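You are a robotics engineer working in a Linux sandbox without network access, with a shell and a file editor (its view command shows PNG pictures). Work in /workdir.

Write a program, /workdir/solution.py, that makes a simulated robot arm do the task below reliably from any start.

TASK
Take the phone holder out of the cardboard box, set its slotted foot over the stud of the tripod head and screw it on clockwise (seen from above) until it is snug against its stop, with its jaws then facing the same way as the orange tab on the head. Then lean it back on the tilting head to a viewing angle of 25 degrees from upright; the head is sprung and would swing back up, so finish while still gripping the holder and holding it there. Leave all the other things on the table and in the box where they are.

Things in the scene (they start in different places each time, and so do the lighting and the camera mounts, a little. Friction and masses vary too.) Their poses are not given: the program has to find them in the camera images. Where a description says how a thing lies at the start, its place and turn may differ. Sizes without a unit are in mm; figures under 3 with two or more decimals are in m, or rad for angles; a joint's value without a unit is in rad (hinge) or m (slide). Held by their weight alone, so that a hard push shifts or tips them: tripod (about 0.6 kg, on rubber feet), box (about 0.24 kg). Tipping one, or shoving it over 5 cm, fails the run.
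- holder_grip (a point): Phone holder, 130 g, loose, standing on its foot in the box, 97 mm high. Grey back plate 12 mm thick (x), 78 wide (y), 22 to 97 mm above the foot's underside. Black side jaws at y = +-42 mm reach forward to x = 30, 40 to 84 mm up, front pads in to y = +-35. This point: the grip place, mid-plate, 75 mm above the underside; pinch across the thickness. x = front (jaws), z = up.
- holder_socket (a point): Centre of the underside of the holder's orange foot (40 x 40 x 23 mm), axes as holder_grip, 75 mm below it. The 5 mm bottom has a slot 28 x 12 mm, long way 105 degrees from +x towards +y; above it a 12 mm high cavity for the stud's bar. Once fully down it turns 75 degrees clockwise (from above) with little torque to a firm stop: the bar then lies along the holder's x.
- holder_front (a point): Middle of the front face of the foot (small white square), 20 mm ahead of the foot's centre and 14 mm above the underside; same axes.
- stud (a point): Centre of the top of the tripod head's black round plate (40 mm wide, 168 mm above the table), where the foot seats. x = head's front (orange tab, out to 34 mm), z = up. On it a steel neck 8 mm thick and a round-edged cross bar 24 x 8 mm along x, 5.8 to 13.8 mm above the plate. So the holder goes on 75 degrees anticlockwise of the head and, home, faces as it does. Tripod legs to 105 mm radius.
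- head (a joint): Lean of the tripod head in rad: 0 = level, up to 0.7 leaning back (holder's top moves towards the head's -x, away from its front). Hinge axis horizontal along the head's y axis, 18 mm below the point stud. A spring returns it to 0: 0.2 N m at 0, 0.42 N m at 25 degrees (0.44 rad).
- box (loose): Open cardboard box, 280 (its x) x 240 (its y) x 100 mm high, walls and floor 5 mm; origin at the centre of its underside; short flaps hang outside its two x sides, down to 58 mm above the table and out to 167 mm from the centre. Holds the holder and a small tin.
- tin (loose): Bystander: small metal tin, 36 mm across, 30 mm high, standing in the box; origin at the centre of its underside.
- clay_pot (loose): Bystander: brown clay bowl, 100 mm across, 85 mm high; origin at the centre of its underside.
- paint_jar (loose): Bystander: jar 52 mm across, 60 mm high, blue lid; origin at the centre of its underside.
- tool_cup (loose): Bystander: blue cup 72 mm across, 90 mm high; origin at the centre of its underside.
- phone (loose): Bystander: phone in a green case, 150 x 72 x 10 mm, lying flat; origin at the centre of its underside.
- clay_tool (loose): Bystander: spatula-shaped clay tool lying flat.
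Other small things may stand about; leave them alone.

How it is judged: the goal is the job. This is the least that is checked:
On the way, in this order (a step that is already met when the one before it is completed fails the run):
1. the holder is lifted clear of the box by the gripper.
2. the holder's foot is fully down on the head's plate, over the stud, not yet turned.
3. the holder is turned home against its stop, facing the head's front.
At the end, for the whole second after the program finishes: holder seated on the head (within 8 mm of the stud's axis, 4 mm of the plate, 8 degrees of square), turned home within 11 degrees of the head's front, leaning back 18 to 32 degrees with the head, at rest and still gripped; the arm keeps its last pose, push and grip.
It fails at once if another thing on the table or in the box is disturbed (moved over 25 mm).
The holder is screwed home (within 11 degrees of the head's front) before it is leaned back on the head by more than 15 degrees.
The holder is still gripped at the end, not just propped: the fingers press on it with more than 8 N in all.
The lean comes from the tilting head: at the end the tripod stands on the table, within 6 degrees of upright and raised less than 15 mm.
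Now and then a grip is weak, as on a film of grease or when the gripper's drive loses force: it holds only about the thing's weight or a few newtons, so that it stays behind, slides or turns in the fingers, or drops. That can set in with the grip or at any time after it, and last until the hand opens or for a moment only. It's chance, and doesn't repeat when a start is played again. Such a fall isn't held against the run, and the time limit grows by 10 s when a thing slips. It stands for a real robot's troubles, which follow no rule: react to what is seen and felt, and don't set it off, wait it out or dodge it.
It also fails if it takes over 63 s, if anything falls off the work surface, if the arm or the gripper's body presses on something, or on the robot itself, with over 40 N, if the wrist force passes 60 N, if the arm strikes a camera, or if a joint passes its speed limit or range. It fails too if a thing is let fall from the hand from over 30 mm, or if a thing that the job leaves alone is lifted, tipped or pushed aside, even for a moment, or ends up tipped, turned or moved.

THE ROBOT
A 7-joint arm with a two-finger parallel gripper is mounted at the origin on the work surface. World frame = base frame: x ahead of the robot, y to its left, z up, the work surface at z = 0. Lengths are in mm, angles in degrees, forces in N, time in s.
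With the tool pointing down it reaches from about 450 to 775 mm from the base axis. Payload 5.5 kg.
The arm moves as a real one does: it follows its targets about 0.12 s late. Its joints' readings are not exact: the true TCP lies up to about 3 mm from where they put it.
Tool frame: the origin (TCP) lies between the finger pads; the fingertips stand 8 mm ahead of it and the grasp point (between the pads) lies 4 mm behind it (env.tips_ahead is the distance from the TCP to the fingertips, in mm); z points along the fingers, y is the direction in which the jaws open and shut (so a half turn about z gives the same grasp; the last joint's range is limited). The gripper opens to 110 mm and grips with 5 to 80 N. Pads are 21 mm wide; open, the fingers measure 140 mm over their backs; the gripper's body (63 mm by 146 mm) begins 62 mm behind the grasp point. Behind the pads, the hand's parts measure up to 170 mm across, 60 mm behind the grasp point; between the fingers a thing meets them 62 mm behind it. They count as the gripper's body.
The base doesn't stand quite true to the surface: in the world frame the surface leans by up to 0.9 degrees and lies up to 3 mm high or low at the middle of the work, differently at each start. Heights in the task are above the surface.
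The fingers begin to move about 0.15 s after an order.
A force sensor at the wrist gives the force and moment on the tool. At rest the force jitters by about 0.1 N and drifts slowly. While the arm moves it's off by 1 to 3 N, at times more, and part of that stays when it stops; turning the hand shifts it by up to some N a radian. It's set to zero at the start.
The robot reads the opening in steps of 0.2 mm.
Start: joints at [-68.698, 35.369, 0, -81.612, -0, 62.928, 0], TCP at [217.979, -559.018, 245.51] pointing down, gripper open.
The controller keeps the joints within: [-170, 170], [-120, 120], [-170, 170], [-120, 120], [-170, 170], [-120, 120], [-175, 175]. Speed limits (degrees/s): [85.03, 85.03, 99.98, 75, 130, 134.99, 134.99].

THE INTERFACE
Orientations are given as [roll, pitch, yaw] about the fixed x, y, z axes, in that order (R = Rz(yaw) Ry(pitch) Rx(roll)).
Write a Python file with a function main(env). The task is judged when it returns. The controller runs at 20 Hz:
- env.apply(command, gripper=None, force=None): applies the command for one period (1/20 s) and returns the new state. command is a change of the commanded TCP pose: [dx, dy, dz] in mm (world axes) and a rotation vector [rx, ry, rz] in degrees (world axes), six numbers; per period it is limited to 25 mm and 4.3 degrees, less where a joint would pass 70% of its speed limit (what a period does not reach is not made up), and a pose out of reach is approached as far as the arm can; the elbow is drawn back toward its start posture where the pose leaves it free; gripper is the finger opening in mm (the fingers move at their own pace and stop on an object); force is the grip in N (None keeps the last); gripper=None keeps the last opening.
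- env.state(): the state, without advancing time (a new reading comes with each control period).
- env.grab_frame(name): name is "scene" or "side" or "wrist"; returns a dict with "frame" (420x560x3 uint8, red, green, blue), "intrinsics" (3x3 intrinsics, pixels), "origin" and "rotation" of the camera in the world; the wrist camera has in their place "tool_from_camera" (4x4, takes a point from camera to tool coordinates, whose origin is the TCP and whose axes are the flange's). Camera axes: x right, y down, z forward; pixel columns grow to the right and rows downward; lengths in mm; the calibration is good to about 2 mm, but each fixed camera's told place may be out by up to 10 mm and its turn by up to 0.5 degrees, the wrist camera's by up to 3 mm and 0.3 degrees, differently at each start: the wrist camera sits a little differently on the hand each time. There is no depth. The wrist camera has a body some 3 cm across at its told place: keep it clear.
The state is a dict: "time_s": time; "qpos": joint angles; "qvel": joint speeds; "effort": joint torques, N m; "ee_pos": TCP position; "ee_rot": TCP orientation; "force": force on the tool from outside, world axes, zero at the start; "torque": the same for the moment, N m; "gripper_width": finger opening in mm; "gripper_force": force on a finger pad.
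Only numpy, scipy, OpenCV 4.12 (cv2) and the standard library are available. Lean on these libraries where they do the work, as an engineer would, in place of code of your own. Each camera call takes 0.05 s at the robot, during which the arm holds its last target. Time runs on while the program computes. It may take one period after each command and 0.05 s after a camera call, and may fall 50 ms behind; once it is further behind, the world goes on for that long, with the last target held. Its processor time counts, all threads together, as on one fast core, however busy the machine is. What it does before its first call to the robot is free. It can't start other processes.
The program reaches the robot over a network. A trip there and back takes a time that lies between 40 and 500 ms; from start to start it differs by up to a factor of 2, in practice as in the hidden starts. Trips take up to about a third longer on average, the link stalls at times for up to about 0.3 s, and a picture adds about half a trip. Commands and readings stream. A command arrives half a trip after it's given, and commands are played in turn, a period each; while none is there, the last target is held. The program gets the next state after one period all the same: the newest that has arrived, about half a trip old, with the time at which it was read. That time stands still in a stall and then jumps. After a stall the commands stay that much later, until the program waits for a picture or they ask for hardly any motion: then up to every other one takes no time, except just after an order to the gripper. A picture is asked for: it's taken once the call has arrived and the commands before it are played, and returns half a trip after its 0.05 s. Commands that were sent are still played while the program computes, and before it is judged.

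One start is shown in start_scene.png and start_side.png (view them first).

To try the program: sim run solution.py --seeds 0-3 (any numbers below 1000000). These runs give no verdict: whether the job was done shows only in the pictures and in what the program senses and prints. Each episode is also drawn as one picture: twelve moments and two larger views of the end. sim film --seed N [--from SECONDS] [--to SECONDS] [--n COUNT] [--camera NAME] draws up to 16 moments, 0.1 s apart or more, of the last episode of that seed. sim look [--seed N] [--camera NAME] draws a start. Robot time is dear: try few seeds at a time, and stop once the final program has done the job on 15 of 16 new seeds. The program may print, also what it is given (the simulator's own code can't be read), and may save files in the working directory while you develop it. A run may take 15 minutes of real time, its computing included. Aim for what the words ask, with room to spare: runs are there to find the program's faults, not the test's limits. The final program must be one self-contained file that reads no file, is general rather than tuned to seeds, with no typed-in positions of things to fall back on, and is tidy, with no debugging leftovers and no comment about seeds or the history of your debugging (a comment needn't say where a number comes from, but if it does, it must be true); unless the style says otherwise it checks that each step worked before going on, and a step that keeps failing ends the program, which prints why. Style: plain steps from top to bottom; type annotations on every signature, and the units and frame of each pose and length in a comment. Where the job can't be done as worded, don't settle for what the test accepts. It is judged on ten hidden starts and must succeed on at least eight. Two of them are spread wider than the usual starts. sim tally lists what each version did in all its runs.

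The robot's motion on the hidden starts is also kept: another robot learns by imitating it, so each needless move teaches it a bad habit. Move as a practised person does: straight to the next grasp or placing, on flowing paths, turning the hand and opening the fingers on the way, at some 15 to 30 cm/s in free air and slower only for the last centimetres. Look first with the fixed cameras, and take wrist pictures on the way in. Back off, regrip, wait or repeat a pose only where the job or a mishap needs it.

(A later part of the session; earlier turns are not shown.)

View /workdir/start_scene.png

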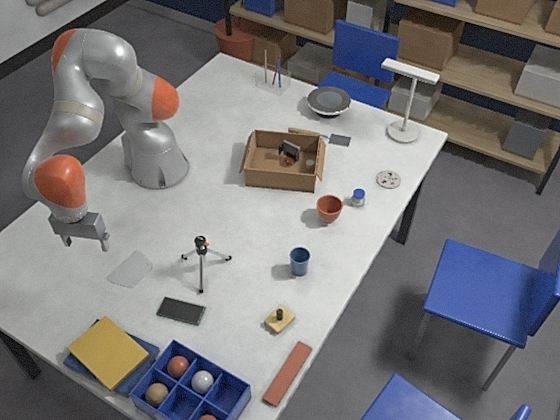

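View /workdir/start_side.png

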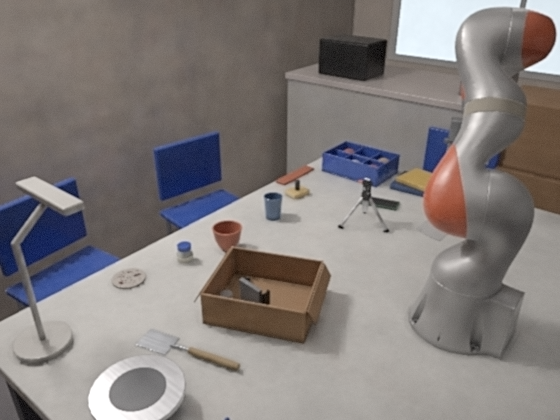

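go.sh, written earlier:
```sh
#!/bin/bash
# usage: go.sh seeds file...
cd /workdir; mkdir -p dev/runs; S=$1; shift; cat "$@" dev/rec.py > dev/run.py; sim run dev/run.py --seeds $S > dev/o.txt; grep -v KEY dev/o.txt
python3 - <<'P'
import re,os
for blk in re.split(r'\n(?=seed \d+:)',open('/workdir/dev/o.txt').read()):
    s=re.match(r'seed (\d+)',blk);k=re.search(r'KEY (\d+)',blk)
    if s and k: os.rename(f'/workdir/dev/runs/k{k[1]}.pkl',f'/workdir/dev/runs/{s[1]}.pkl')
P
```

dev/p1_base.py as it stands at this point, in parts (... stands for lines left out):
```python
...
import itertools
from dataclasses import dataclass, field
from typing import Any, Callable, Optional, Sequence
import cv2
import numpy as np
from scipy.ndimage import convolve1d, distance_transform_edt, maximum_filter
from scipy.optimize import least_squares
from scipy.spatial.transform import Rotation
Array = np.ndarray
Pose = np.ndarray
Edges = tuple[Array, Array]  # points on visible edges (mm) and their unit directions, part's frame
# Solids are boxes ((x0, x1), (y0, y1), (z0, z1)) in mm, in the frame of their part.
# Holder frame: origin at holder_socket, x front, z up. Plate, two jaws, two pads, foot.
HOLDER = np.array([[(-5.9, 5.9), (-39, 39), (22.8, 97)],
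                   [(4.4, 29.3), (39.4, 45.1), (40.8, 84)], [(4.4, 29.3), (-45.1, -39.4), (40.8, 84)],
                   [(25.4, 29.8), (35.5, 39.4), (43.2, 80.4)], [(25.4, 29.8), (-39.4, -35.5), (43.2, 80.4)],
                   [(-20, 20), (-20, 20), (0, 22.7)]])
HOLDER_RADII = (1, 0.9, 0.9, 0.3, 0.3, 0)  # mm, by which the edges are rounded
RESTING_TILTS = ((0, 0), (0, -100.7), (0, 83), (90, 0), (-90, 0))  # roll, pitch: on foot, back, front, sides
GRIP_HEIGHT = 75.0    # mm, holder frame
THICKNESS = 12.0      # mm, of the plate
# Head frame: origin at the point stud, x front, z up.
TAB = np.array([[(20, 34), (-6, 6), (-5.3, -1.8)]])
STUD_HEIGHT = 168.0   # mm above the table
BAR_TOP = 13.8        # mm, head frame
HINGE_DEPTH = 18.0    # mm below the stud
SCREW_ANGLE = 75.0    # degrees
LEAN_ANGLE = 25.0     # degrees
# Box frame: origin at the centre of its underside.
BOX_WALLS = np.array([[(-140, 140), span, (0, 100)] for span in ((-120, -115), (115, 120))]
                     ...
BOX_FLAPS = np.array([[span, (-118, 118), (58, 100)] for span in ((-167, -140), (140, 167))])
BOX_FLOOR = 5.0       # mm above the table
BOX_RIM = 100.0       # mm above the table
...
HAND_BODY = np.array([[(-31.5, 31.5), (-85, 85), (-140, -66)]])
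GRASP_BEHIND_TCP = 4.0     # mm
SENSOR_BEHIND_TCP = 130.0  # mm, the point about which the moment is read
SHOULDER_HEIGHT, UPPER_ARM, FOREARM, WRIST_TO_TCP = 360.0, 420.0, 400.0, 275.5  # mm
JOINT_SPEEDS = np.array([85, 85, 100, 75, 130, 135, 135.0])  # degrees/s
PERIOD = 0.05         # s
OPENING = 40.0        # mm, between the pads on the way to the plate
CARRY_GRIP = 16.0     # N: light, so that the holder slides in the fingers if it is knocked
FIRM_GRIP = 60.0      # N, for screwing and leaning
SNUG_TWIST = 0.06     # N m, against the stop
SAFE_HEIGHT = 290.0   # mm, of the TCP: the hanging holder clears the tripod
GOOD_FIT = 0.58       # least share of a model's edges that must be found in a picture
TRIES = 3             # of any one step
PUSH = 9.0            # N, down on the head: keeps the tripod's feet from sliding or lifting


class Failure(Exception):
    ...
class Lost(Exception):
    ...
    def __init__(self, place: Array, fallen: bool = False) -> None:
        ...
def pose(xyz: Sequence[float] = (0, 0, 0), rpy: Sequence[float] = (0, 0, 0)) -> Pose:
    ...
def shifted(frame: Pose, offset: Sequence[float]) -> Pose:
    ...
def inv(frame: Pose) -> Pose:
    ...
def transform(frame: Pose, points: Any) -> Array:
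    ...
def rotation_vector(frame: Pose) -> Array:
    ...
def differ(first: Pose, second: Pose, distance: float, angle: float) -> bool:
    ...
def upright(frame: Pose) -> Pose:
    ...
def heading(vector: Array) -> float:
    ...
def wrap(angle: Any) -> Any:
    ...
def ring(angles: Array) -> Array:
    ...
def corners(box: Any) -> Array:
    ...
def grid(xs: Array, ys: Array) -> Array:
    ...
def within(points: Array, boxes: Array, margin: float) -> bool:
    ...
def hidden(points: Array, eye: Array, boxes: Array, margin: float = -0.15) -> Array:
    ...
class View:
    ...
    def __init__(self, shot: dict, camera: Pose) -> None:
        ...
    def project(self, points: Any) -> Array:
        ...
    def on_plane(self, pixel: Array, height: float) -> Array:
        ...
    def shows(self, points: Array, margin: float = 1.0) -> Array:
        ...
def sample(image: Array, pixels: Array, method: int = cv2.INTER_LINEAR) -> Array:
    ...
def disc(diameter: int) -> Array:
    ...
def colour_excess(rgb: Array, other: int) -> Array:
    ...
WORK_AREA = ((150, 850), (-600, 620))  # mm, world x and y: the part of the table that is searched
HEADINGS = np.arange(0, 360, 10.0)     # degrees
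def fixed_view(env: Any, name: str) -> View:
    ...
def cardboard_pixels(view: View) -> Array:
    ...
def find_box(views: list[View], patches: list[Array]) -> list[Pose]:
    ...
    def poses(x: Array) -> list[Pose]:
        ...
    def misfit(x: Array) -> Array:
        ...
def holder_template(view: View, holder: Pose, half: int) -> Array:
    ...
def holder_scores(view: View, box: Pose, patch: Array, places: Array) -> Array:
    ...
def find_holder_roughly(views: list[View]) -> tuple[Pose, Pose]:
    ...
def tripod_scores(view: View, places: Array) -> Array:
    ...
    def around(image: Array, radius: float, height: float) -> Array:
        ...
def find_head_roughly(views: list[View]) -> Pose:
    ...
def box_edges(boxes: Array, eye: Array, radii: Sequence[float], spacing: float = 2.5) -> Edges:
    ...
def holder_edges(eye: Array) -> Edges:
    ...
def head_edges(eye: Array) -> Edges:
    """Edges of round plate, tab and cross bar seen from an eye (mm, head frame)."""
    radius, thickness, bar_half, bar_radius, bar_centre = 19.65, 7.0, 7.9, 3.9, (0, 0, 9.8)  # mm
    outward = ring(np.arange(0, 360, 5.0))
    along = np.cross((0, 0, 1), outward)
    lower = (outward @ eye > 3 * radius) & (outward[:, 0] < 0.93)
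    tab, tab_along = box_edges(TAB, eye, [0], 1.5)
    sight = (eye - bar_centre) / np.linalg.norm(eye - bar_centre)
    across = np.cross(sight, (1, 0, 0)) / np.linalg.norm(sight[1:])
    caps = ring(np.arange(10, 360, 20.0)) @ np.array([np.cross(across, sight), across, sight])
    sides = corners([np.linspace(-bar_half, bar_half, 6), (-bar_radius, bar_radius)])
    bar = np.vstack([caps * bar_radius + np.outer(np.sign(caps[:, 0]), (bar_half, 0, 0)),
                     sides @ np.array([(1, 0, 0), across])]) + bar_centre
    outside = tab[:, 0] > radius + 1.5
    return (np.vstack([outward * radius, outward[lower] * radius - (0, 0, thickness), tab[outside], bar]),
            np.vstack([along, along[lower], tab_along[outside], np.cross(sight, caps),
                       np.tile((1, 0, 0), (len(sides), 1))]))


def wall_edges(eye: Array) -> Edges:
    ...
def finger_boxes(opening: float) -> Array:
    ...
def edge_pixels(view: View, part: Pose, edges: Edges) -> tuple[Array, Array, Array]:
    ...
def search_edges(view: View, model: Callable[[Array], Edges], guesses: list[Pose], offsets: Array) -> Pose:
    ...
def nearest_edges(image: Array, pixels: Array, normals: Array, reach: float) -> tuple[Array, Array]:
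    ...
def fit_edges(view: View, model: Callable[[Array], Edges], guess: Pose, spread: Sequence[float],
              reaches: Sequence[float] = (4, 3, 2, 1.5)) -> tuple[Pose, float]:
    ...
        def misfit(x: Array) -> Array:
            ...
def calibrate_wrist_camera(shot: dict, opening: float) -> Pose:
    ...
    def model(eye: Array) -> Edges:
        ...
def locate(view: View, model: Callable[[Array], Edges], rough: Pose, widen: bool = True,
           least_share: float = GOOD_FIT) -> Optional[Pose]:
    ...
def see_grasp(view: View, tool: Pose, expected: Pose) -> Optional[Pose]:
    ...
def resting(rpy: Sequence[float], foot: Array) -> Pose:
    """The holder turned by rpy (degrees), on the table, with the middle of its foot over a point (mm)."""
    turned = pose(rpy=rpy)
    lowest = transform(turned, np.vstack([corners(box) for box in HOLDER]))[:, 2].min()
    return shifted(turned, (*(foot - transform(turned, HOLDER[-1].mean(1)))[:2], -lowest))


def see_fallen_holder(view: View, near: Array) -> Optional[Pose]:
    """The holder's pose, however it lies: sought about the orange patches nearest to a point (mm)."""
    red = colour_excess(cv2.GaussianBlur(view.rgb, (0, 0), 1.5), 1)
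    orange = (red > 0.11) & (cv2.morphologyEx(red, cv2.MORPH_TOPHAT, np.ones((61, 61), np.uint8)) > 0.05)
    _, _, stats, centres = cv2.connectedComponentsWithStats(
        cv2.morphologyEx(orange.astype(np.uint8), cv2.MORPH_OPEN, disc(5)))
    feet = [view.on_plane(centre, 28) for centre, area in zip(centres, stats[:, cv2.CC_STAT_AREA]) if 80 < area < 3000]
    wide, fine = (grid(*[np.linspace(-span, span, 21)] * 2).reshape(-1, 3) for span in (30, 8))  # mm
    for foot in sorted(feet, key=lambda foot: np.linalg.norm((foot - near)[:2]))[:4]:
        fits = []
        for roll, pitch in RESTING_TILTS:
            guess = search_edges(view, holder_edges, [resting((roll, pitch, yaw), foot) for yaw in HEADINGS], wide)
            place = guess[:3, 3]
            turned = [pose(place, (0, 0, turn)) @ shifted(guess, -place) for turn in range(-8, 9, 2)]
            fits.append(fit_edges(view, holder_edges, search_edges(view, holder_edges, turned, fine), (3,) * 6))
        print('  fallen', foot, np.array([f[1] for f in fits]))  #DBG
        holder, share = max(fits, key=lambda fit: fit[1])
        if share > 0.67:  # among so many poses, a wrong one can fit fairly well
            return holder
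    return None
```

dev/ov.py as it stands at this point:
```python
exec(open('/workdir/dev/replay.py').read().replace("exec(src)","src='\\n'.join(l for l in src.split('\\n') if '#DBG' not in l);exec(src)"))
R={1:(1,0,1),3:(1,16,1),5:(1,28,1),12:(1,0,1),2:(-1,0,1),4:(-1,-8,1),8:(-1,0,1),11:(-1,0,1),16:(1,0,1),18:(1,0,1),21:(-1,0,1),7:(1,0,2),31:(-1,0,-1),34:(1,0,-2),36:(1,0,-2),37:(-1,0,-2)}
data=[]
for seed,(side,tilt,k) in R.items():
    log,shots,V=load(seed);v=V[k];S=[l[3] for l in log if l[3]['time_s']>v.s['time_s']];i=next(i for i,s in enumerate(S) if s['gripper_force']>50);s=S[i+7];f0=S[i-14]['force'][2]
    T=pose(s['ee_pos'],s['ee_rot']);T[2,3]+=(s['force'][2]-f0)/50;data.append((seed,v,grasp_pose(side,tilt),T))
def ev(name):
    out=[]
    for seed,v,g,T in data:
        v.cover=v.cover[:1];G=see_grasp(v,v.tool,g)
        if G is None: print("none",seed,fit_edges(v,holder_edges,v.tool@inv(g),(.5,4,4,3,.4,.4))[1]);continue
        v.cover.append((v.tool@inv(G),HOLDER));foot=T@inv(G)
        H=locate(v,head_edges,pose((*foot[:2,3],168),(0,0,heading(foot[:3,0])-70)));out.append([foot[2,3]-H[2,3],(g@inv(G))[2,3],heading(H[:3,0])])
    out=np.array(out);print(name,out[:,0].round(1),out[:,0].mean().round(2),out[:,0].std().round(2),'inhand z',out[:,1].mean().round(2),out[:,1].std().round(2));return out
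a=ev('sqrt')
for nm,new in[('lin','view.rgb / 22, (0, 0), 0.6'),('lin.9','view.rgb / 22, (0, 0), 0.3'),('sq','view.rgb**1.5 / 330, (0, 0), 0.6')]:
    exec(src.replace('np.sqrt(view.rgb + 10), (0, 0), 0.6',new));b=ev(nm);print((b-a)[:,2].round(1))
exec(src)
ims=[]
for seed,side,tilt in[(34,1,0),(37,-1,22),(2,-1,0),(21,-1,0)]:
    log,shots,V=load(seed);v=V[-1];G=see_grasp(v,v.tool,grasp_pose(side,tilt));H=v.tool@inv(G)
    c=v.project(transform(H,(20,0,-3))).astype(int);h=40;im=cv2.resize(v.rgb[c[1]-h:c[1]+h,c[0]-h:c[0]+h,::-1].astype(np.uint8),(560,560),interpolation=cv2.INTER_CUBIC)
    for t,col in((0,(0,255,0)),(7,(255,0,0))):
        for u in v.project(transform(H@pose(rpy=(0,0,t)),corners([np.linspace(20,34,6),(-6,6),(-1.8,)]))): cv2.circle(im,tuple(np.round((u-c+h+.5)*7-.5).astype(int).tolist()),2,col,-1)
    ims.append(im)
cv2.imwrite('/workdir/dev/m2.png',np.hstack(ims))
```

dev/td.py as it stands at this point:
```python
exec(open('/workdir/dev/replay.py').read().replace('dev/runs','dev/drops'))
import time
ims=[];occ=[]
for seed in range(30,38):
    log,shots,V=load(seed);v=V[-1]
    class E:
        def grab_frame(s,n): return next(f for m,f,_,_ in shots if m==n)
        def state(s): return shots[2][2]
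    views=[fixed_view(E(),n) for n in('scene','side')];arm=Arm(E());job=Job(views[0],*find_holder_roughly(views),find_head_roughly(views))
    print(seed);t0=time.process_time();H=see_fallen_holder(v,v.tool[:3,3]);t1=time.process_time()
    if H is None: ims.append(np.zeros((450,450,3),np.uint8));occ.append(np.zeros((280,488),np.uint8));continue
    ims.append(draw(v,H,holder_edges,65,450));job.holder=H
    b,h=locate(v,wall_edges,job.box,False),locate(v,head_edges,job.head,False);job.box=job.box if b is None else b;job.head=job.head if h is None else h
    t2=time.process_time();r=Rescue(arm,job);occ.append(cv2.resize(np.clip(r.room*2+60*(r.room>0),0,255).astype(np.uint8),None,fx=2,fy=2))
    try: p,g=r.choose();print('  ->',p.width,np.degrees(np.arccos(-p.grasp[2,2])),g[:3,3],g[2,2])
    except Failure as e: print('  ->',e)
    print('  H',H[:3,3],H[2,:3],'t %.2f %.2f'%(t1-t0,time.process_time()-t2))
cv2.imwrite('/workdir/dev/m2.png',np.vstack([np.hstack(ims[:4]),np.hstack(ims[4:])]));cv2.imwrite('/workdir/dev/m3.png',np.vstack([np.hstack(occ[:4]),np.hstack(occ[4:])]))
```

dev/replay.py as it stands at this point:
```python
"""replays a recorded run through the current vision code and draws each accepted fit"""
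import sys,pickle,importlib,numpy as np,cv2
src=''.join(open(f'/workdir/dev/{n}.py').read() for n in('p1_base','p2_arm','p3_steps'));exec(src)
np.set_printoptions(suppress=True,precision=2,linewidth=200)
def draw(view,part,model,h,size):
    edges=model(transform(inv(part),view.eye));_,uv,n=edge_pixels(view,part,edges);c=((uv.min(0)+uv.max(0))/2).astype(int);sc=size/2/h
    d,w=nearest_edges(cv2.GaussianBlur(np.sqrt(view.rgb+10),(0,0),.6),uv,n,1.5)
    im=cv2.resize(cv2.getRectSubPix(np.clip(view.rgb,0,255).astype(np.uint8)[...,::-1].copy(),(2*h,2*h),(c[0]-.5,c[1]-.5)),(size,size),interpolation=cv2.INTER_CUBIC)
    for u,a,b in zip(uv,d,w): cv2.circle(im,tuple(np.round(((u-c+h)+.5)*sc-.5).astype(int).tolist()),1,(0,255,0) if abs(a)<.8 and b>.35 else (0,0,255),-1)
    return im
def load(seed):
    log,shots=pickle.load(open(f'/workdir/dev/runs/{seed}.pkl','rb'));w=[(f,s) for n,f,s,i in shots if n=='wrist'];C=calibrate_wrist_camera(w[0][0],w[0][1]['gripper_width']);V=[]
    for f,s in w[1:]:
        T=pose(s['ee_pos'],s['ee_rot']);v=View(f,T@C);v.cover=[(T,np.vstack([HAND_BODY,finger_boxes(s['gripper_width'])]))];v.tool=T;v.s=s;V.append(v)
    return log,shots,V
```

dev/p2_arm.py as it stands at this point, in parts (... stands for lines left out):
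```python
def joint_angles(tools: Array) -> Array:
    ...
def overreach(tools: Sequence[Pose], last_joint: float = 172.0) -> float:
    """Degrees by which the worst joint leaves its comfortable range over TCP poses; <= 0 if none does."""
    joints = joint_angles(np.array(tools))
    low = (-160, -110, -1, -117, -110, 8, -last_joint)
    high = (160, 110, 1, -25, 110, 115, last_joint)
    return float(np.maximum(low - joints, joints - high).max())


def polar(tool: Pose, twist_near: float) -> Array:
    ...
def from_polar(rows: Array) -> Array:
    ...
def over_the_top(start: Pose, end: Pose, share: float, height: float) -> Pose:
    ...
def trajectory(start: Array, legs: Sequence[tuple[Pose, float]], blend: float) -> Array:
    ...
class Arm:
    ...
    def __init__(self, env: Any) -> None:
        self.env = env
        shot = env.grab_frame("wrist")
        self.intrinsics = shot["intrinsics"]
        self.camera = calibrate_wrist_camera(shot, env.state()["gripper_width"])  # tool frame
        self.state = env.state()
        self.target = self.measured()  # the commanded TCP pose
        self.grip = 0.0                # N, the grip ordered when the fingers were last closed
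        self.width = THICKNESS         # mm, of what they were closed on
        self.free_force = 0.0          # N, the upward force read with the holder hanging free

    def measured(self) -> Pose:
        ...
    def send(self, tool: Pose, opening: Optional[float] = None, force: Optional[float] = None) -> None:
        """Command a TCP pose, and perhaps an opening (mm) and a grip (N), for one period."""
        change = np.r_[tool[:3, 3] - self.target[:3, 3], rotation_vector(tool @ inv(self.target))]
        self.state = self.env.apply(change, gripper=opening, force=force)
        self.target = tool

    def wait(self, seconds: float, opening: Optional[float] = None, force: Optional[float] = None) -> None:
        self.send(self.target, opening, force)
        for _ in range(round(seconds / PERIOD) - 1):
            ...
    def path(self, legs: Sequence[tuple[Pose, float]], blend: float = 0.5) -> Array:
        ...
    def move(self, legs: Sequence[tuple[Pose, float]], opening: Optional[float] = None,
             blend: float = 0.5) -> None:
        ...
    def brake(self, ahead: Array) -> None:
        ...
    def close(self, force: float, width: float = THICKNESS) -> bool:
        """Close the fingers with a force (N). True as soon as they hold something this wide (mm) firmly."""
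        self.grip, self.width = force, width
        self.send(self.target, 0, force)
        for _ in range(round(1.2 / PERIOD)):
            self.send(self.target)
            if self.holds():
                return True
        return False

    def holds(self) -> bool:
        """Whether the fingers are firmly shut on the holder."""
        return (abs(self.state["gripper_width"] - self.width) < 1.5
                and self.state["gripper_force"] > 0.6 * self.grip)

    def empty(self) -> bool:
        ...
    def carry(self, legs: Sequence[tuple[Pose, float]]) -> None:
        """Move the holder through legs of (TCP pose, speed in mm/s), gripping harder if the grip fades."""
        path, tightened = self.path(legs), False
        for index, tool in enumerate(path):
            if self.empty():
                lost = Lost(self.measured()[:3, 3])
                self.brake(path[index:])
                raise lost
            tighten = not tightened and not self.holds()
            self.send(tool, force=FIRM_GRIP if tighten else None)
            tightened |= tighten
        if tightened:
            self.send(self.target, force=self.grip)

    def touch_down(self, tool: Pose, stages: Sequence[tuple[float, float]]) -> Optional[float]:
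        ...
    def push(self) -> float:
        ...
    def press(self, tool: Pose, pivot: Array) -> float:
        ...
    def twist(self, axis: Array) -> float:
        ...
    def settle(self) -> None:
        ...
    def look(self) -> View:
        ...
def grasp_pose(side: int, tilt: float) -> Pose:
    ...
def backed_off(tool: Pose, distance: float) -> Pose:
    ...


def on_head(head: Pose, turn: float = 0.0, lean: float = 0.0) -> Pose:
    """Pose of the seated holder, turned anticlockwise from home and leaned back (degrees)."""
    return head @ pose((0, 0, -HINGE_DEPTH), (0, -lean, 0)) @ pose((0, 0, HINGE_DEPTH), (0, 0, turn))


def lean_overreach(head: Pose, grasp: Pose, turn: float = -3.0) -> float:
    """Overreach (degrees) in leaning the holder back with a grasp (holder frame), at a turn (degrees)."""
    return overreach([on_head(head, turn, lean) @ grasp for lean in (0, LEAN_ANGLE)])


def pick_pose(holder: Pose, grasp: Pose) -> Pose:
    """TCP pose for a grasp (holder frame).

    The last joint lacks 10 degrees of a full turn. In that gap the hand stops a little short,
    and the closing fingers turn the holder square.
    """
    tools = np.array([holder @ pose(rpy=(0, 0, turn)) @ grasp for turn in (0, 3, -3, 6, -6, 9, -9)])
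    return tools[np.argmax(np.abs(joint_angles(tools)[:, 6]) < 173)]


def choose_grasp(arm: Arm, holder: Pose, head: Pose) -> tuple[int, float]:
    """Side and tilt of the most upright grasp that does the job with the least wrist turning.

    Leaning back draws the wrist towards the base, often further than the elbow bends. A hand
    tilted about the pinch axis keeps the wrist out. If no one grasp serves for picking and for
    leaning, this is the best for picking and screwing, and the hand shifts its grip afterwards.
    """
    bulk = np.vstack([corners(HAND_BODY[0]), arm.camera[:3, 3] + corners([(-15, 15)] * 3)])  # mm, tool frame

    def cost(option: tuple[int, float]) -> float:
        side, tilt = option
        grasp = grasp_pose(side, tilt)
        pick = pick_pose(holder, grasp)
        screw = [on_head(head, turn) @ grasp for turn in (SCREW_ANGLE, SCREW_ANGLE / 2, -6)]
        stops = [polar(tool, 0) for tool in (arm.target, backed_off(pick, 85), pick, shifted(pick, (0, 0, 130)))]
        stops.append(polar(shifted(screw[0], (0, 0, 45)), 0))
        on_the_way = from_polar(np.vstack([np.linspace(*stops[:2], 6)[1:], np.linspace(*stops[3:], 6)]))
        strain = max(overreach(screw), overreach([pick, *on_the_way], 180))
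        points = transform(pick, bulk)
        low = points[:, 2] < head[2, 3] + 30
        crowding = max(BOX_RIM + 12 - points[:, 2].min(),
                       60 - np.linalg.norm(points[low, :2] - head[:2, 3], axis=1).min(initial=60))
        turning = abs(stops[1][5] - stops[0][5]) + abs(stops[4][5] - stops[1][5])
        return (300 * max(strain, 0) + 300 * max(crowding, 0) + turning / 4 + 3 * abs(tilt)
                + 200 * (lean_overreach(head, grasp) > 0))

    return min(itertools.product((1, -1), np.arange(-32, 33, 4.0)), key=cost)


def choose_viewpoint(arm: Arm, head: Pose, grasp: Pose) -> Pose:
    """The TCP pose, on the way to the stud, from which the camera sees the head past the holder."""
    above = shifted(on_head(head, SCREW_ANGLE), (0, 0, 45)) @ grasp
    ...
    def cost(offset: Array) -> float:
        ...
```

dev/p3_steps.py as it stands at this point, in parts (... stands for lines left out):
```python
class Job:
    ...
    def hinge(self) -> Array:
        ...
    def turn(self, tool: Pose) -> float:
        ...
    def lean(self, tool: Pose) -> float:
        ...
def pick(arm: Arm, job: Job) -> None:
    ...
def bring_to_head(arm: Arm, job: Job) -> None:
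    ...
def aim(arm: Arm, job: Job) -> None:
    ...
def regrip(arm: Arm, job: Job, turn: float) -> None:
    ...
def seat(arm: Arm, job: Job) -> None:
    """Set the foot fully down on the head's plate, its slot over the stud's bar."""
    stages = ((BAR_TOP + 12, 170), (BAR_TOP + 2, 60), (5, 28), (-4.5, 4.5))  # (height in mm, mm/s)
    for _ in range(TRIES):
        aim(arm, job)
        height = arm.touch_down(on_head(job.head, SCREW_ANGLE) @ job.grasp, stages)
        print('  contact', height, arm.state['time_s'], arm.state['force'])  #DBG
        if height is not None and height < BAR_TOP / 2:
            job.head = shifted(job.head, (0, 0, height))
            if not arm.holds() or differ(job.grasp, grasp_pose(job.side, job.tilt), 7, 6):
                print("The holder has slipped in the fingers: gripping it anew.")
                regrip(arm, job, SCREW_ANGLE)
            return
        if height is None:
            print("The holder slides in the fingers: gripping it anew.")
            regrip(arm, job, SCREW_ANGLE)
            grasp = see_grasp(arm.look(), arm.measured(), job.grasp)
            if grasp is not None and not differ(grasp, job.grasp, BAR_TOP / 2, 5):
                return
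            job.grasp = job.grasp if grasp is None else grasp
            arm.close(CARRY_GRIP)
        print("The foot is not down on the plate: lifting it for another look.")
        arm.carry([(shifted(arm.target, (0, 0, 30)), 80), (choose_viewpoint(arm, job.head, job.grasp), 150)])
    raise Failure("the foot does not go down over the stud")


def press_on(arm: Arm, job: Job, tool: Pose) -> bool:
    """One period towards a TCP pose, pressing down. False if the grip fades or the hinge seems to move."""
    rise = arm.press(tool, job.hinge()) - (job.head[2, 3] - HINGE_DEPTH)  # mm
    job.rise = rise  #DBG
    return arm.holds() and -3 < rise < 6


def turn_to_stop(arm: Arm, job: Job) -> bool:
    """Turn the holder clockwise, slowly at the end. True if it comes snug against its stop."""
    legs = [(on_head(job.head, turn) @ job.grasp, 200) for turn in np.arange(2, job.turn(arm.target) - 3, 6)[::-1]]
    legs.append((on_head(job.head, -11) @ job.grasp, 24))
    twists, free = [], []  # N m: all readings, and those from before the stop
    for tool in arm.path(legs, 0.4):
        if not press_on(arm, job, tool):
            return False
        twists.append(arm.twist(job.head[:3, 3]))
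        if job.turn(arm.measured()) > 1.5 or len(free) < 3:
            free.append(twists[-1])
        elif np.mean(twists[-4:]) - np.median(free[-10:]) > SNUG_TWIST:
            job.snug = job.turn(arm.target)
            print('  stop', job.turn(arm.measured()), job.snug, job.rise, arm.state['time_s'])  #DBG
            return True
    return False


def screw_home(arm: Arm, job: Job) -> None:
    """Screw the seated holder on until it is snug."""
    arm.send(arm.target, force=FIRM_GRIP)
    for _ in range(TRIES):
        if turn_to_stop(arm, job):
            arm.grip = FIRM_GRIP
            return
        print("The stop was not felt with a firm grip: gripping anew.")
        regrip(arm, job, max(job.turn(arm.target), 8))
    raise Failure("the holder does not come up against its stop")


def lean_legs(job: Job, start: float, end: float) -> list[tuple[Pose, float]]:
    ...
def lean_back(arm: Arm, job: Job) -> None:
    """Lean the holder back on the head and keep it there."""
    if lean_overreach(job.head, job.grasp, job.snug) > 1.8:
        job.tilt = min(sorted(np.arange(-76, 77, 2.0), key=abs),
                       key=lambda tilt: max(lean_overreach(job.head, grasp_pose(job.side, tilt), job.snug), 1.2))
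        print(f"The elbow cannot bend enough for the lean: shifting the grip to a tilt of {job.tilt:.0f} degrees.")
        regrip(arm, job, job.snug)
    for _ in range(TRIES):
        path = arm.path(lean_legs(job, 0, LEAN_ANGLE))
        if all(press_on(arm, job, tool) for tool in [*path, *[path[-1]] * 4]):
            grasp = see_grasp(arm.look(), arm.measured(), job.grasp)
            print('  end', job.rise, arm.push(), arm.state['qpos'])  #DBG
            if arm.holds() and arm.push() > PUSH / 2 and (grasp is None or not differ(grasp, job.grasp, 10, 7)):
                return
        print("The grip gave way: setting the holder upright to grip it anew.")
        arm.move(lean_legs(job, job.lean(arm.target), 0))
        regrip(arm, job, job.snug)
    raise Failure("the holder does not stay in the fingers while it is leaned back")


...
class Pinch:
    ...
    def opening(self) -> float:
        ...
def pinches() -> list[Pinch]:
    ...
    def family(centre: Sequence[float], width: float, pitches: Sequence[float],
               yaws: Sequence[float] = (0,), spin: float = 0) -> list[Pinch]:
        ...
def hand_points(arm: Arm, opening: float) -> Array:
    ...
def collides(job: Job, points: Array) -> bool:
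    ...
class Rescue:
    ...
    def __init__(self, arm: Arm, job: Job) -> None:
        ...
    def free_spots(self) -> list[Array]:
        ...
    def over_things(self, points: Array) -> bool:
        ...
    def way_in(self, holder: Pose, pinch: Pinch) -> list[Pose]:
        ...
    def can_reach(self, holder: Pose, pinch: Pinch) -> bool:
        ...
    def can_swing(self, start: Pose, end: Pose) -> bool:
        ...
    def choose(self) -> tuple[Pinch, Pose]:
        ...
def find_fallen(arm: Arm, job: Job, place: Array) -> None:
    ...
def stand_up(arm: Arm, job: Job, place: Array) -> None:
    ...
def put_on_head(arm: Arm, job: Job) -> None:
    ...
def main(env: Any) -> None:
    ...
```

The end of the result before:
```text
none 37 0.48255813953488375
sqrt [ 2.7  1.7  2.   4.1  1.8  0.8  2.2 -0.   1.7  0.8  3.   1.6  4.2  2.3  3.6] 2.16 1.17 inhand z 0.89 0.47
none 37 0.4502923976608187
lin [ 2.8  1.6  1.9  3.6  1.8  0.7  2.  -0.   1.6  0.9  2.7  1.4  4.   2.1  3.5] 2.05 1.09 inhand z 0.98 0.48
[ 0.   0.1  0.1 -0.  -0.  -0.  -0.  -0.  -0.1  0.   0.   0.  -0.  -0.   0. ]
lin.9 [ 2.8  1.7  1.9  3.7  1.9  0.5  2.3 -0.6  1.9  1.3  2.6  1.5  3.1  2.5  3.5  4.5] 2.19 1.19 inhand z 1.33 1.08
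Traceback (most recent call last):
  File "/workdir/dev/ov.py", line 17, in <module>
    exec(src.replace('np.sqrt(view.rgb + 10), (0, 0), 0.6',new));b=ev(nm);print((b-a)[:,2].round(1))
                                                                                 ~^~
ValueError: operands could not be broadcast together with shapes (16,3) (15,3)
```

```bash
cd /workdir; sed -i 's/19.65, 7.0, 7.9, 3.9/19.5, 7.0, 7.85, 3.85/; s/TAB = np.array(\[\[(20, 34), (-6, 6)/TAB = np.array([[(20, 33.7), (-5.95, 5.95)/' dev/p1_base.py; sed -i 's/37:(-1,0,-2)/37:(1,0,-2)/; s/(37,-1,22)/(37,1,22)/; s/^for nm,new in\[.*\]:/for nm,new in[]:/' dev/ov.py; OMP_NUM_THREADS=1 python3 dev/ov.py
```

View /workdir/dev/m2.png

```text
sqrt [ 1.   0.1  0.5  2.4  0.1 -0.9  0.5 -1.5  0.2 -0.9  1.2 -0.3  2.6  0.5  1.7  1.1] 0.52 1.11 inhand z 0.89 0.46
```

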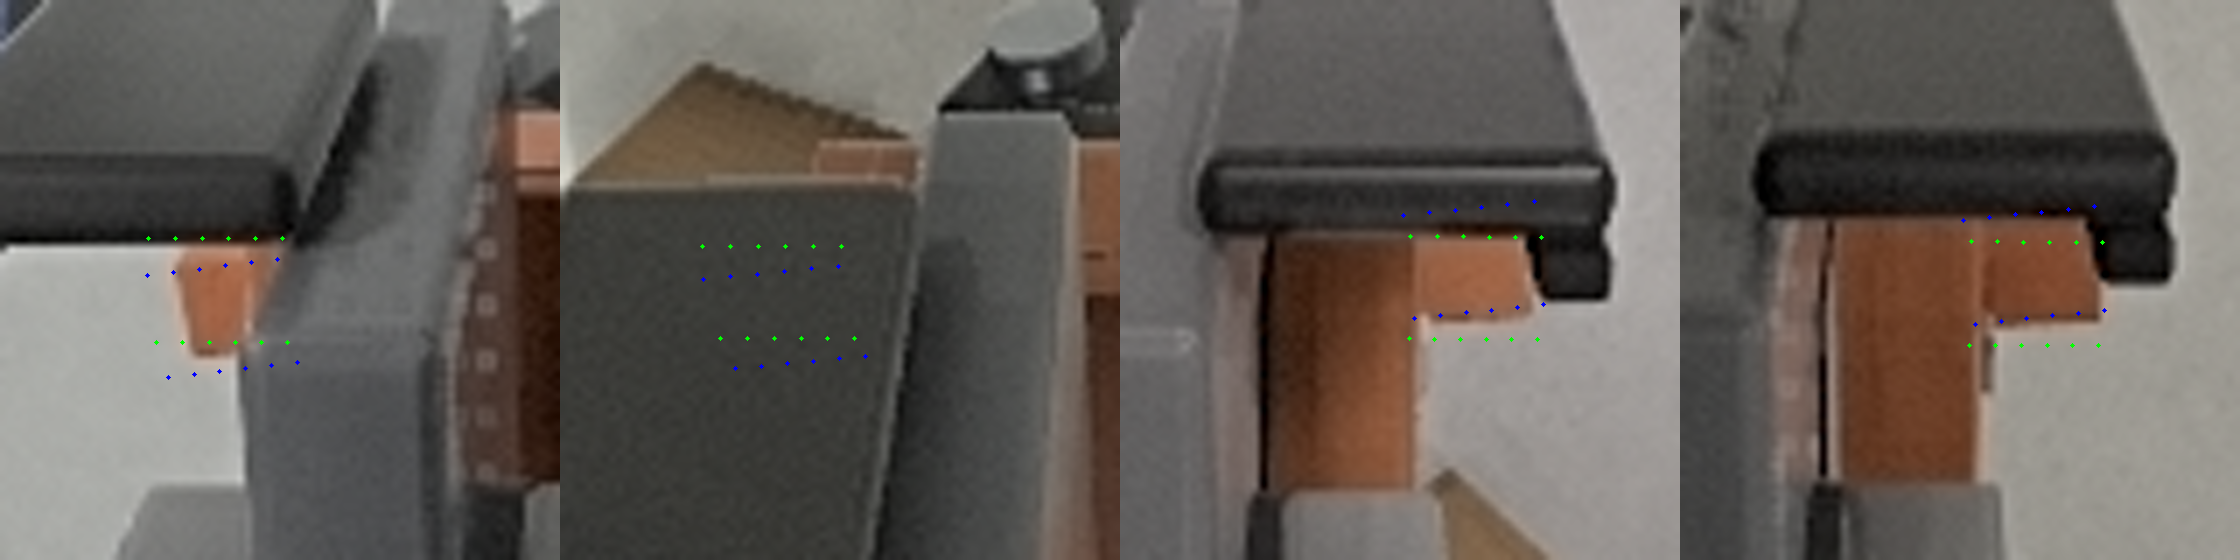

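```bash
cd /workdir; cat > dev/tw.py <<'E'
exec(open('/workdir/dev/replay.py').read())
R={1:(1,17.9),3:(1,2.6),5:(1,-8.9),12:(1,-13),2:(-1,-16.9),4:(-1,-17),8:(-1,11.2),11:(-1,-19.3),16:(1,-6.5),18:(1,-16.65),21:(-1,-16.9),34:(1,5.7),36:(1,-3.9),37:(1,6.5)}
A=np.array([40,30,20,12,8,5,3,2,1,0,-1,-2,-3,-4,-5,-6,-7]);print('    ',A)
for seed,(side,h) in R.items():
    log,_=pickle.load(open(f'/workdir/dev/runs/{seed}.pkl','rb'));x=[];y=[]
    for c,g,f,s in log:
        T=pose(s['ee_pos'],s['ee_rot'])
        if s['gripper_force']>50:
            if abs(T[2,1])>.015 and x: break
            x.append(wrap(heading(T[:3,1]*side)-h));y.append(1000*(s['torque'][2]+np.cross(T[:3,2]*-.13,s['force'])[2]))
        elif x: break
    k=np.argmin(x)+1;x=np.array(x[:k]);y=np.array(y[:k]);v=np.interp(A,x[::-1],y[::-1],left=np.nan);print('%3d'%seed,np.round(v-np.nanmedian(v[3:8])))
E
python3 dev/tw.py
```

```text
     [40 30 20 12  8  5  3  2  1  0 -1 -2 -3 -4 -5 -6 -7]
  1 [-29. -22. -18. -17. -15.   0.  17.  37.  32.  42.  59.  56.  nan  nan  nan  nan  nan]
  3 [ 22.   4.  16.  -4.  -2.   0.  28.  20.  29.  32.  18.  55.  62.  76.  97. 127.  nan]
  5 [-37. -33.  15. -15. -44.   2.   1.   0.  12.  27.  48.  51.  41.  nan  nan  nan  nan]
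 12 [ 15.   6.  -2.  11.  -1.   0.  -1.   4.  17.   9.  -0.  24.  39.  63. 105. 134.  nan]
  2 [-25. -20. -15. -26. -22.   0.  10.  18.  28.  43.  54.  53.  nan  nan  nan  nan  nan]
  4 [-20.  -4. -14.   0. -21. -16.   3.  12.  15.  17.  36.  44.  62.  76.  nan  nan  nan]
  8 [-43. -38. -31. -33. -35.   0.   8.  15.  42.  46.  54.  29.  nan  nan  nan  nan  nan]
 11 [  2. -12. -28.  -4. -10.   0.  39.  44.  49.  60.  73.  76.  nan  nan  nan  nan  nan]
 16 [ 16.  10.  14.   4. -17. -13.   0.   0.  12.   6.   6.  21.  28.  55. 101. 136.  nan]
 18 [  6.  21.  12.   8.  -5.   0.  -1.   4.   9.  12.   4.  20.  24.  55.  82. 129. 152.]
 21 [ 12.  -1.   8.   0. -12. -14.   7.  12.  28.  32.  24.  32.  59.  88. 120.  nan  nan]
 34 [ 12.   6.  10.   0.  13.  -4.  -2.   6.  -1.  10.  15.  23.  45.  64. 101. 134. 160.]
 36 [  8.  -3.  10.   1.   0. -12.  -9.   1.   9.   8.  10.  13.  35.  63.  82. 122.  nan]
 37 [-27. -21. -19. -13.   0.  -8.   0.   0.  -1.   7.  24.  25.  50.  nan  nan  nan  nan]
```

```bash
cd /workdir; python3 - <<'E'
def rep(a,b):
    global s
    assert s.count(a)==1,(a,s.count(a)); s=s.replace(a,b)
s=open('dev/p1_base.py').read()
rep("SNUG_TWIST = 0.06 ","SNUG_TWIST = 0.075")
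rep("RESTING_TILTS = ((0, 0), (0, -100.7), (0, 83), (90, 0), (-90, 0))  # roll, pitch: on foot, back, front, sides","RESTING_TILTS = ((0, -100.7), (0, 83), (0, 0), (90, 0), (-90, 0))  # roll, pitch: on back, front, foot, sides")
a=s.index('def see_fallen_holder')
s=s[:a]+'''def mark_agrees(view: View, holder: Pose) -> bool:
    """Whether the face of the foot that is turned to the camera has the white square only if it is the front."""
    facing = transform(inv(holder), view.eye)
    if abs(facing[0]) < 0.6 * np.linalg.norm(facing):
        return True
    spots = corners([(np.copysign(20, facing[0]),), np.arange(-3, 4), np.arange(11, 17)])  # mm, holder frame
    red = colour_excess(sample(view.rgb, view.project(transform(holder, spots))[None]), 1)
    return bool(red.min() < 0.085) == bool(facing[0] > 0)


def see_fallen_holder(view: View, near: Array) -> Optional[Pose]:
    """The holder's pose, however it lies: sought about the orange patches nearest to a point (mm)."""
    red = colour_excess(cv2.GaussianBlur(view.rgb, (0, 0), 1.5), 1)
    orange = (red > 0.11) & (cv2.morphologyEx(red, cv2.MORPH_TOPHAT, np.ones((61, 61), np.uint8)) > 0.05)
    _, _, stats, centres = cv2.connectedComponentsWithStats(
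        cv2.morphologyEx(orange.astype(np.uint8), cv2.MORPH_OPEN, disc(5)))
    areas = stats[:, cv2.CC_STAT_AREA]
    feet = [view.on_plane(centre, 28) for centre in centres[(areas > 80) & (areas < 3000)]]  # mm
    wide, fine = (grid(*[np.linspace(-span, span, 21)] * 2).reshape(-1, 3) for span in (30, 8))  # mm
    for foot in sorted(feet, key=lambda foot: np.linalg.norm((foot - near)[:2]))[:4]:
        best, best_share = None, 0.66  # among so many poses a wrong one can fit fairly well
        for roll, pitch in RESTING_TILTS:
            guess = search_edges(view, holder_edges, [resting((roll, pitch, yaw), foot) for yaw in HEADINGS], wide)
            turned = [pose(guess[:3, 3], (0, 0, turn)) @ shifted(guess, -guess[:3, 3]) for turn in range(-8, 9, 2)]
            holder, share = fit_edges(view, holder_edges, search_edges(view, holder_edges, turned, fine), (3,) * 6)
            print('  fallen', foot, roll, pitch, round(share, 2), mark_agrees(view, holder)) if share > 0.6 else 0  #DBG
            if share > best_share and mark_agrees(view, holder):
                best, best_share = holder, share
            if best_share > 0.76:
                break
        if best is not None:
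            return best
    return None
'''
open('dev/p1_base.py','w').write(s)

s=open('dev/p2_arm.py').read()
rep('''    """Degrees by which the worst joint leaves its comfortable range over TCP poses; <= 0 if none does."""
    joints = joint_angles(np.array(tools))
''','''    """Degrees by which the worst joint leaves its comfortable range along TCP poses; <= 0 if none does."""
    joints = np.unwrap(joint_angles(np.array(tools)), period=360, axis=0)
''')
rep('''        self.grip = 0.0                # N, the grip ordered when the fingers were last closed
''','''        self.grip = 0.0                # N, as ordered
        self.firmest = 0.0             # N, the most of that grip that the fingers have had
''')
rep('''        self.target = tool

    def wait''','''        self.target = tool
        self.grip = force or self.grip
        self.firmest = min(max(self.firmest, self.state["gripper_force"]), self.grip)

    def wait''')
rep("        self.grip, self.width = force, width\n","        self.width = width\n")
rep("            if self.holds():\n                return True","            if self.holds() and self.state[\"gripper_force\"] > 0.8 * force:\n                return True")
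rep("> 0.6 * self.grip)","> 0.6 * max(self.firmest, CARRY_GRIP))")
rep("force=self.grip)","force=CARRY_GRIP)")
rep("turn: float = -3.0","turn: float = -4.0")
a=s.index('def pick_pose')
s=s[:a]+'''def tilt_for_lean(head: Pose, side: int, turn: float = -4.0) -> float:
    """The least tilt (degrees) of a grasp with which the arm can lean the holder back, or comes nearest."""
    return min(sorted(np.arange(-76, 77, 2.0), key=abs),
               key=lambda tilt: max(lean_overreach(head, grasp_pose(side, tilt), turn), 1.2))


'''+s[a:]
a=s.index("    def cost(option");b=s.index("    return min(itertools.product((1, -1)")
s=s[:a]+'''    shift_cost = {}
    for side in (1, -1):
        tilt = tilt_for_lean(head, side)
        shift_cost[side] = 170 + abs(tilt) + 100 * max(lean_overreach(head, grasp_pose(side, tilt)) - 1.2, 0)

    def cost(option: tuple[int, float]) -> float:
        side, tilt = option
        grasp = grasp_pose(side, tilt)
        pick = pick_pose(holder, grasp)
        screw = [on_head(head, turn) @ grasp for turn in (SCREW_ANGLE, SCREW_ANGLE / 2, -6)]
        stops = np.array([polar(tool, 0) for tool in (
            arm.target, backed_off(pick, 85), shifted(pick, (0, 0, 130)), shifted(screw[0], (0, 0, 45)))])
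        way_in, way_out = (from_polar(np.linspace(*stops[leg:leg + 2], 6)) for leg in (0, 2))
        strain = max(overreach(screw), overreach([*way_in[1:], pick], 182), overreach([*way_out, *screw], 182))
        points = transform(pick, bulk)
        low = points[:, 2] < head[2, 3] + 30
        crowding = max(holder[2, 3] + BOX_RIM + 7 - points[:, 2].min(),
                       60 - np.linalg.norm(points[low, :2] - head[:2, 3], axis=1).min(initial=60))
        turning = np.abs(np.diff(stops[:, 5])).sum()
        return (300 * max(strain, 0) + 300 * max(crowding, 0) + turning / 4 + 3 * abs(tilt)
                + shift_cost[side] * (lean_overreach(head, grasp) > 0))

'''+s[b:]
open('dev/p2_arm.py','w').write(s)

s=open('dev/p3_steps.py').read()
rep("    return arm.holds() and -3 < rise < 6","    return arm.holds() and -3 < rise < 6 and arm.push() < 42")
rep("False if the grip fades or the hinge seems to move.","False if the grip fades, slides or jams.")
rep("np.arange(2, job.turn","np.arange(1, job.turn")
rep("@ job.grasp, 24))","@ job.grasp, 16))")
rep("> 1.5 or len(free) < 3","> 4 or len(free) < 3")
rep("np.mean(twists[-4:]) - np.median(free[-10:])","np.mean(twists[-3:]) - np.median(free[-8:])")
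rep("            job.snug = job.turn(arm.target)\n            print('  stop', job.turn(arm.measured()), job.snug,","            job.snug = job.turn(arm.measured())\n            print('  stop', job.snug, job.turn(arm.target),")
rep("            arm.grip = FIRM_GRIP\n","")
rep("max(job.turn(arm.target), 8)","max(job.turn(arm.target), 10)")
rep('''min(sorted(np.arange(-76, 77, 2.0), key=abs),
                       key=lambda tilt: max(lean_overreach(job.head, grasp_pose(job.side, tilt), job.snug), 1.2))''','tilt_for_lean(job.head, job.side, job.snug)')
rep("(5, 28), (-4.5, 4.5))","(4.5, 28), (-5, 4))")
open('dev/p3_steps.py','w').write(s)
E
OMP_NUM_THREADS=1 python3 dev/td.py | grep -E "^[0-9]|fallen|H |->"
cat > dev/hook_faults.py <<'E'

_F={'mode':None,'weak':False,'done':False,'n':0}
def _hook(r,c,g,f):
    if _F['mode'] is None:
        _F['mode']=MODES[int(round(r.shots[0][1]['origin'][0]*100))]; print('  MODE',_F['mode'])
    if _F['weak']:
        if g is not None and g>15: _F['weak']=False; f=_F['f']
        else:
            if f is not None: _F['f']=f
            f=5
    elif not _F['done'] and _F['mode'] in('turn','lean') and r.log and r.log[-1][3]['gripper_force']>50:
        _F['n']+=abs(c[5]) if _F['mode']=='turn' else np.hypot(c[3],c[4])
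        if _F['n']>(40 if _F['mode']=='turn' else 17): _F.update(weak=True,done=True,f=60); f=5; print('  WEAK',r.log[-1][3]['time_s'])
    return c,g,f
_locate=locate
def locate(view,model,rough,**k):
    p=_locate(view,model,rough,**k)
    if not _F['done'] and p is not None:
        if _F['mode']=='slid' and model is holder_edges: _F['done']=True; return p@pose((0,5,92),(14,0,0))@pose((0,0,-75))
        if _F['mode'][:3]=='off' and model is head_edges: _F['done']=True; return p@pose((0,float(_F['mode'][3:]),0))
    return p
E
python3 - <<'E'
import pickle
m={1:'turn',2:'lean',8:'slid',11:'off8',21:'off4',3:'lean'}
open('/workdir/dev/modes.py','w').write('\nMODES='+repr({int(round(pickle.load(open(f'/workdir/dev/fix/{s}.pkl','rb'))['scene']['origin'][0]*100)):v for s,v in m.items()})+'\n')
E
dev/go.sh 1,2,8,11,21,3 dev/p1_base.py dev/p2_arm.py dev/p3_steps.py dev/modes.py dev/hook_faults.py
```

```text
30
  fallen [423.44  70.11  28.  ] 0 -100.7 0.83 True
  -> the fallen holder lies where the hand cannot take hold of it
  H [433.43  72.12  18.6 ] [ 0.98 -0.01 -0.21] t 2.00 0.03
31
  fallen [ 386.75 -280.33   28.  ] 0 -100.7 0.83 True
  -> 90 115.0 [ 495.55 -106.44   21.69] -0.20986155798253522
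  H [ 395.39 -279.97   21.69] [ 0.98  0.02 -0.21] t 0.31 0.09
32
  fallen [566.08 253.46  28.  ] 0 83 0.76 True
  -> 23 90.0 [506.79 -33.93  25.9 ] 0.19581050699948072
  H [557.32 251.94  25.9 ] [-0.98  0.01  0.2 ] t 2.31 0.06
33
  fallen [419.43  59.34  28.  ] 0 -100.7 0.72 True
  -> 90 115.0 [550.8   64.79  27.46] -0.2236926197959765
  H [413.78  70.05  27.46] [ 0.97  0.03 -0.22] t 1.69 0.12
34
  fallen [619.51 -86.23  28.  ] 0 -100.7 0.74 True
  -> 40 100.0 [445.51  67.51  22.62] -0.19326114237219252
  H [614.61 -78.26  22.62] [ 0.98  0.01 -0.19] t 1.73 0.10
35
  fallen [ 545.51 -147.19   28.  ] 0 -100.7 0.88 True
  -> 90 89.99999999999999 [519.93 -85.17  22.4 ] -0.18647336830356076
  H [ 544.19 -133.48   22.4 ] [ 0.98  0.02 -0.19] t 0.32 0.24
36
  fallen [467.24 -61.71  28.  ] 0 -100.7 0.72 True
  -> 90 115.0 [543.75  88.4   26.62] -0.1795183352184279
  H [471.2  -49.47  26.62] [ 0.98 -0.01 -0.18] t 1.65 0.16
37
  fallen [566.7  -63.26  28.  ] 0 -100.7 0.71 True
  fallen [566.7  -63.26  28.  ] 0 83 0.76 False
  -> 90 65.99999999999999 [ 655. -245.    0.] 0.9999999999999999
  H [556.78 -53.68  22.45] [ 0.99 -0.01 -0.17] t 3.29 0.07
seed 1: ran (24.06 s, 1.18 s of it while the program computed)
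  peaks (forces smoothed over 0.04 s; joint_speed as a share of its limit): {'wrist_N': 18.68, 'joint_speed': 0.39}
  printed:
      plan 1 0.0 0.7167
      MODE turn
      locate holder_edges 0.68 [522.67 266.88   6.45] [ 0.03  0.27 99.24] [519.06 267.73   5.  ] 90.0
    The holder is not in the hand: looking for it.
      plan 1 0.0 8.0917
      locate holder_edges 0.69 [522.85 267.18   6.89] [ 0.17  0.05 99.3 ] [522.67 266.88   6.45] 99.0
      grasp 0.84 [0.17 0.47 0.32] [ 0.56 -0.21 -0.35]
      locate head_edges 0.97 [ 561.05 -214.67  169.59] [ 0.06 -0.14 17.94] [ 555.39 -213.18  168.  ] 20.0
      contact 0.978664519427241 16.0833 [0.54 3.3  4.58]
      WEAK 17.05
    The stop was not felt with a firm grip: gripping anew.
      stop -4.3930046424182425 -5.651428571428595 0.18120255502876148 20.2917
      grasp 0.75 [-0.4  -0.12  0.49] [0.3  0.02 0.1 ]
      end 1.673235679568137 10.946823262502306 [ -39.67   25.89    9.31 -103.84   25.28   36.65   26.01]
    Done: the holder is screwed home and held leaning back by 25 degrees.
seed 2: ran (25.49 s, 1.01 s of it while the program computed)
  peaks (forces smoothed over 0.04 s; joint_speed as a share of its limit): {'wrist_N': 20.11, 'joint_speed': 0.5}
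  printed:
      plan -1 0.0 0.8583
      MODE lean
      locate holder_edges 0.78 [ 517.92 -134.68    3.36] [   0.73    0.64 -152.07] [ 517.98 -121.81    5.  ] -150.0
      grasp 0.85 [ 0.05 -0.41 -0.31] [-0.59  0.09 -0.18]
      locate head_edges 0.91 [541.95 192.94 170.36] [  0.09  -0.12 -17.05] [539.96 192.21 168.  ] -20.0
      contact -0.34447017428408344 12.975 [-2.95 -0.25  4.47]
      stop -3.3465942363639307 -4.5085714285714005 0.0851998830894729 15.7333
      WEAK 16.7917
    The grip gave way: setting the holder upright to grip it anew.
    The grip gave way: setting the holder upright to grip it anew.
      grasp 0.84 [ 0.05 -0.79  0.63] [ 0.54 -0.09 -0.  ]
      end 1.2345496232173616 11.101166679789433 [  42.03   23.03  -13.34 -108.85  -23.93   33.66  -20.82]
    Done: the holder is screwed home and held leaning back by 25 degrees.
seed 8: ran (19.92 s, 1.18 s of it while the program computed)
  peaks (forces smoothed over 0.04 s; joint_speed as a share of its limit): {'wrist_N': 29.62, 'joint_speed': 0.43}
  printed:
      plan -1 0.0 0.6
      MODE slid
      locate holder_edges 0.78 [ 599.1  -266.38    6.91] [ -0.03   0.14 -35.62] [ 603.7  -279.14    5.  ] -40.0
      grasp 0.32 [-0.3  -2.23 -5.04] [-0.44  0.49 -0.35]
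      grasp2 0.95 [  0.19 -26.32 -17.13] [-12.22   0.1   -0.3 ]
      locate head_edges 0.96 [469.26 310.72 169.27] [-0.05 -0.1  11.26] [479.61 312.5  168.  ] 10.0
      contact -1.6078906287914947 12.3667 [0.24 5.52 4.75]
    The holder has slipped in the fingers: gripping it anew.
      stop -2.36153358217557 -4.05142857142859 0.22659489021870627 16.2667
      grasp 0.86 [-0.01  0.08  2.06] [-0.28  0.09 -0.19]
      end 1.315041325481701 11.253408501978273 [  54.77   19.4   -15.71 -114.94  -16.42   25.29  -44.4 ]
    Done: the holder is screwed home and held leaning back by 25 degrees.
seed 11: ran (21.41 s, 1.05 s of it while the program computed)
  peaks (forces smoothed over 0.04 s; joint_speed as a share of its limit): {'wrist_N': 31.02, 'joint_speed': 0.39}
  printed:
      plan -1 0.0 0.675
      MODE off8
      locate holder_edges 0.82 [ 353.99 -257.22    2.18] [   0.43   -0.17 -143.91] [ 356.81 -267.82    5.  ] -140.0
      grasp 0.89 [0.29 0.04 0.61] [ 0.3  -0.12 -0.01]
      locate head_edges 0.99 [443.93 310.23 165.4 ] [  0.12  -0.08 -19.52] [440.25 308.48 168.  ] -20.0
      contact 11.51191157205534 10.3917 [-1.11  3.72 33.13]
    The foot is not down on the plate: lifting it for another look.
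      grasp 0.88 [-0.12 -0.    4.42] [-0.22  0.07 -0.06]
      locate head_edges 0.97 [444.05 310.15 165.19] [  0.04  -0.15 -19.15] [446.61 317.77 165.4 ] -20.0
      contact -1.3000874148589787 15.2917 [-1.16  1.89  4.15]
      stop -0.8315407810035952 -2.451428571428478 -0.06231389069145621 17.5917
      grasp 0.88 [-0.13  0.09  0.21] [0.21 0.06 0.02]
      end 0.692943209237086 14.718707320855176 [  64.68   25.5   -18.04 -107.92  -24.1    40.67   -3.68]
    Done: the holder is screwed home and held leaning back by 25 degrees.
seed 21: ran (22.66 s, 1.13 s of it while the program computed)
  peaks (forces smoothed over 0.04 s; joint_speed as a share of its limit): {'wrist_N': 20.8, 'joint_speed': 0.41}
  printed:
      plan -1 0.0 0.5667
      MODE off4
      locate holder_edges 0.82 [ 548.96 -170.6     9.3 ] [  -0.82   -0.25 -110.26] [ 536.62 -153.54    5.  ] -110.0
      grasp 0.79 [ 0.11 -0.58  0.53] [-0.5  -0.11 -0.08]
      locate head_edges 0.96 [432.68 322.72 170.52] [ -0.1   -0.06 -16.97] [429.87 313.85 168.  ] -20.0
      contact 1.212736587933506 11.275 [-1.01 -4.76  4.31]
    The stop was not felt with a firm grip: gripping anew.
      stop -4.806362101921915 -5.822857142857084 -0.0006057746452938773 18.775
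      grasp 0.43 [-0.47 -0.43 -1.15] [-0.11  0.08 -0.12]
      grasp2 0.63 [ 0.09 -3.85  1.43] [2.16 0.12 0.2 ]
      end 0.6734843660638603 9.130930945288704 [  62.48   23.76  -12.47 -107.44  -27.18   43.      2.27]
    Done: the holder is screwed home and held leaning back by 25 degrees.
seed 3: ran (30.91 s, 1.07 s of it while the program computed)
  peaks (forces smoothed over 0.04 s; joint_speed as a share of its limit): {'wrist_N': 29.72, 'joint_speed': 0.48}
  printed:
      plan 1 16.0 0.75
      MODE lean
      locate holder_edges 0.76 [392.65 299.53   2.29] [   0.64   -0.61 -118.65] [400.97 280.65   5.  ] -120.0
    The holder is not in the hand: looking for it.
      plan 1 24.0 8.1833
      locate holder_edges 0.89 [392.26 299.54   1.52] [   0.87    0.18 -118.64] [392.65 299.53   2.29] -119.0
      grasp 0.9 [0.12 0.85 0.2 ] [ 0.77 -0.31 -0.26]
      locate head_edges 0.86 [ 505.1  -140.5   165.26] [ 0.03 -0.    3.34] [ 500.84 -132.39  168.  ] 0.0
      contact -0.4183236953830658 17.275 [-1.   -0.01  5.59]
      stop -6.724771094233298 -8.62285714285714 0.398105887765837 20.9083
      WEAK 22.025
    The grip gave way: setting the holder upright to grip it anew.
    The grip gave way: setting the holder upright to grip it anew.
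      grasp 0.85 [ 0.24 -0.38  0.06] [-0.09 -0.4   0.08]
      end 1.152788418824116 16.494874678136416 [ -51.83   24.72   19.05 -113.53   41.28   44.99   22.85]
    Done: the holder is screwed home and held leaning back by 25 degrees.
seed 1 drawn, picture: /workdir/pics/film_61_1.png
seed 2 drawn, picture: /workdir/pics/film_61_2.png
seed 3 drawn, picture: /workdir/pics/film_61_3.png
seed 8 drawn, picture: /workdir/pics/film_61_8.png
seed 11 drawn, picture: /workdir/pics/film_61_11.png
seed 21 drawn, picture: /workdir/pics/film_61_21.png
6 run
```

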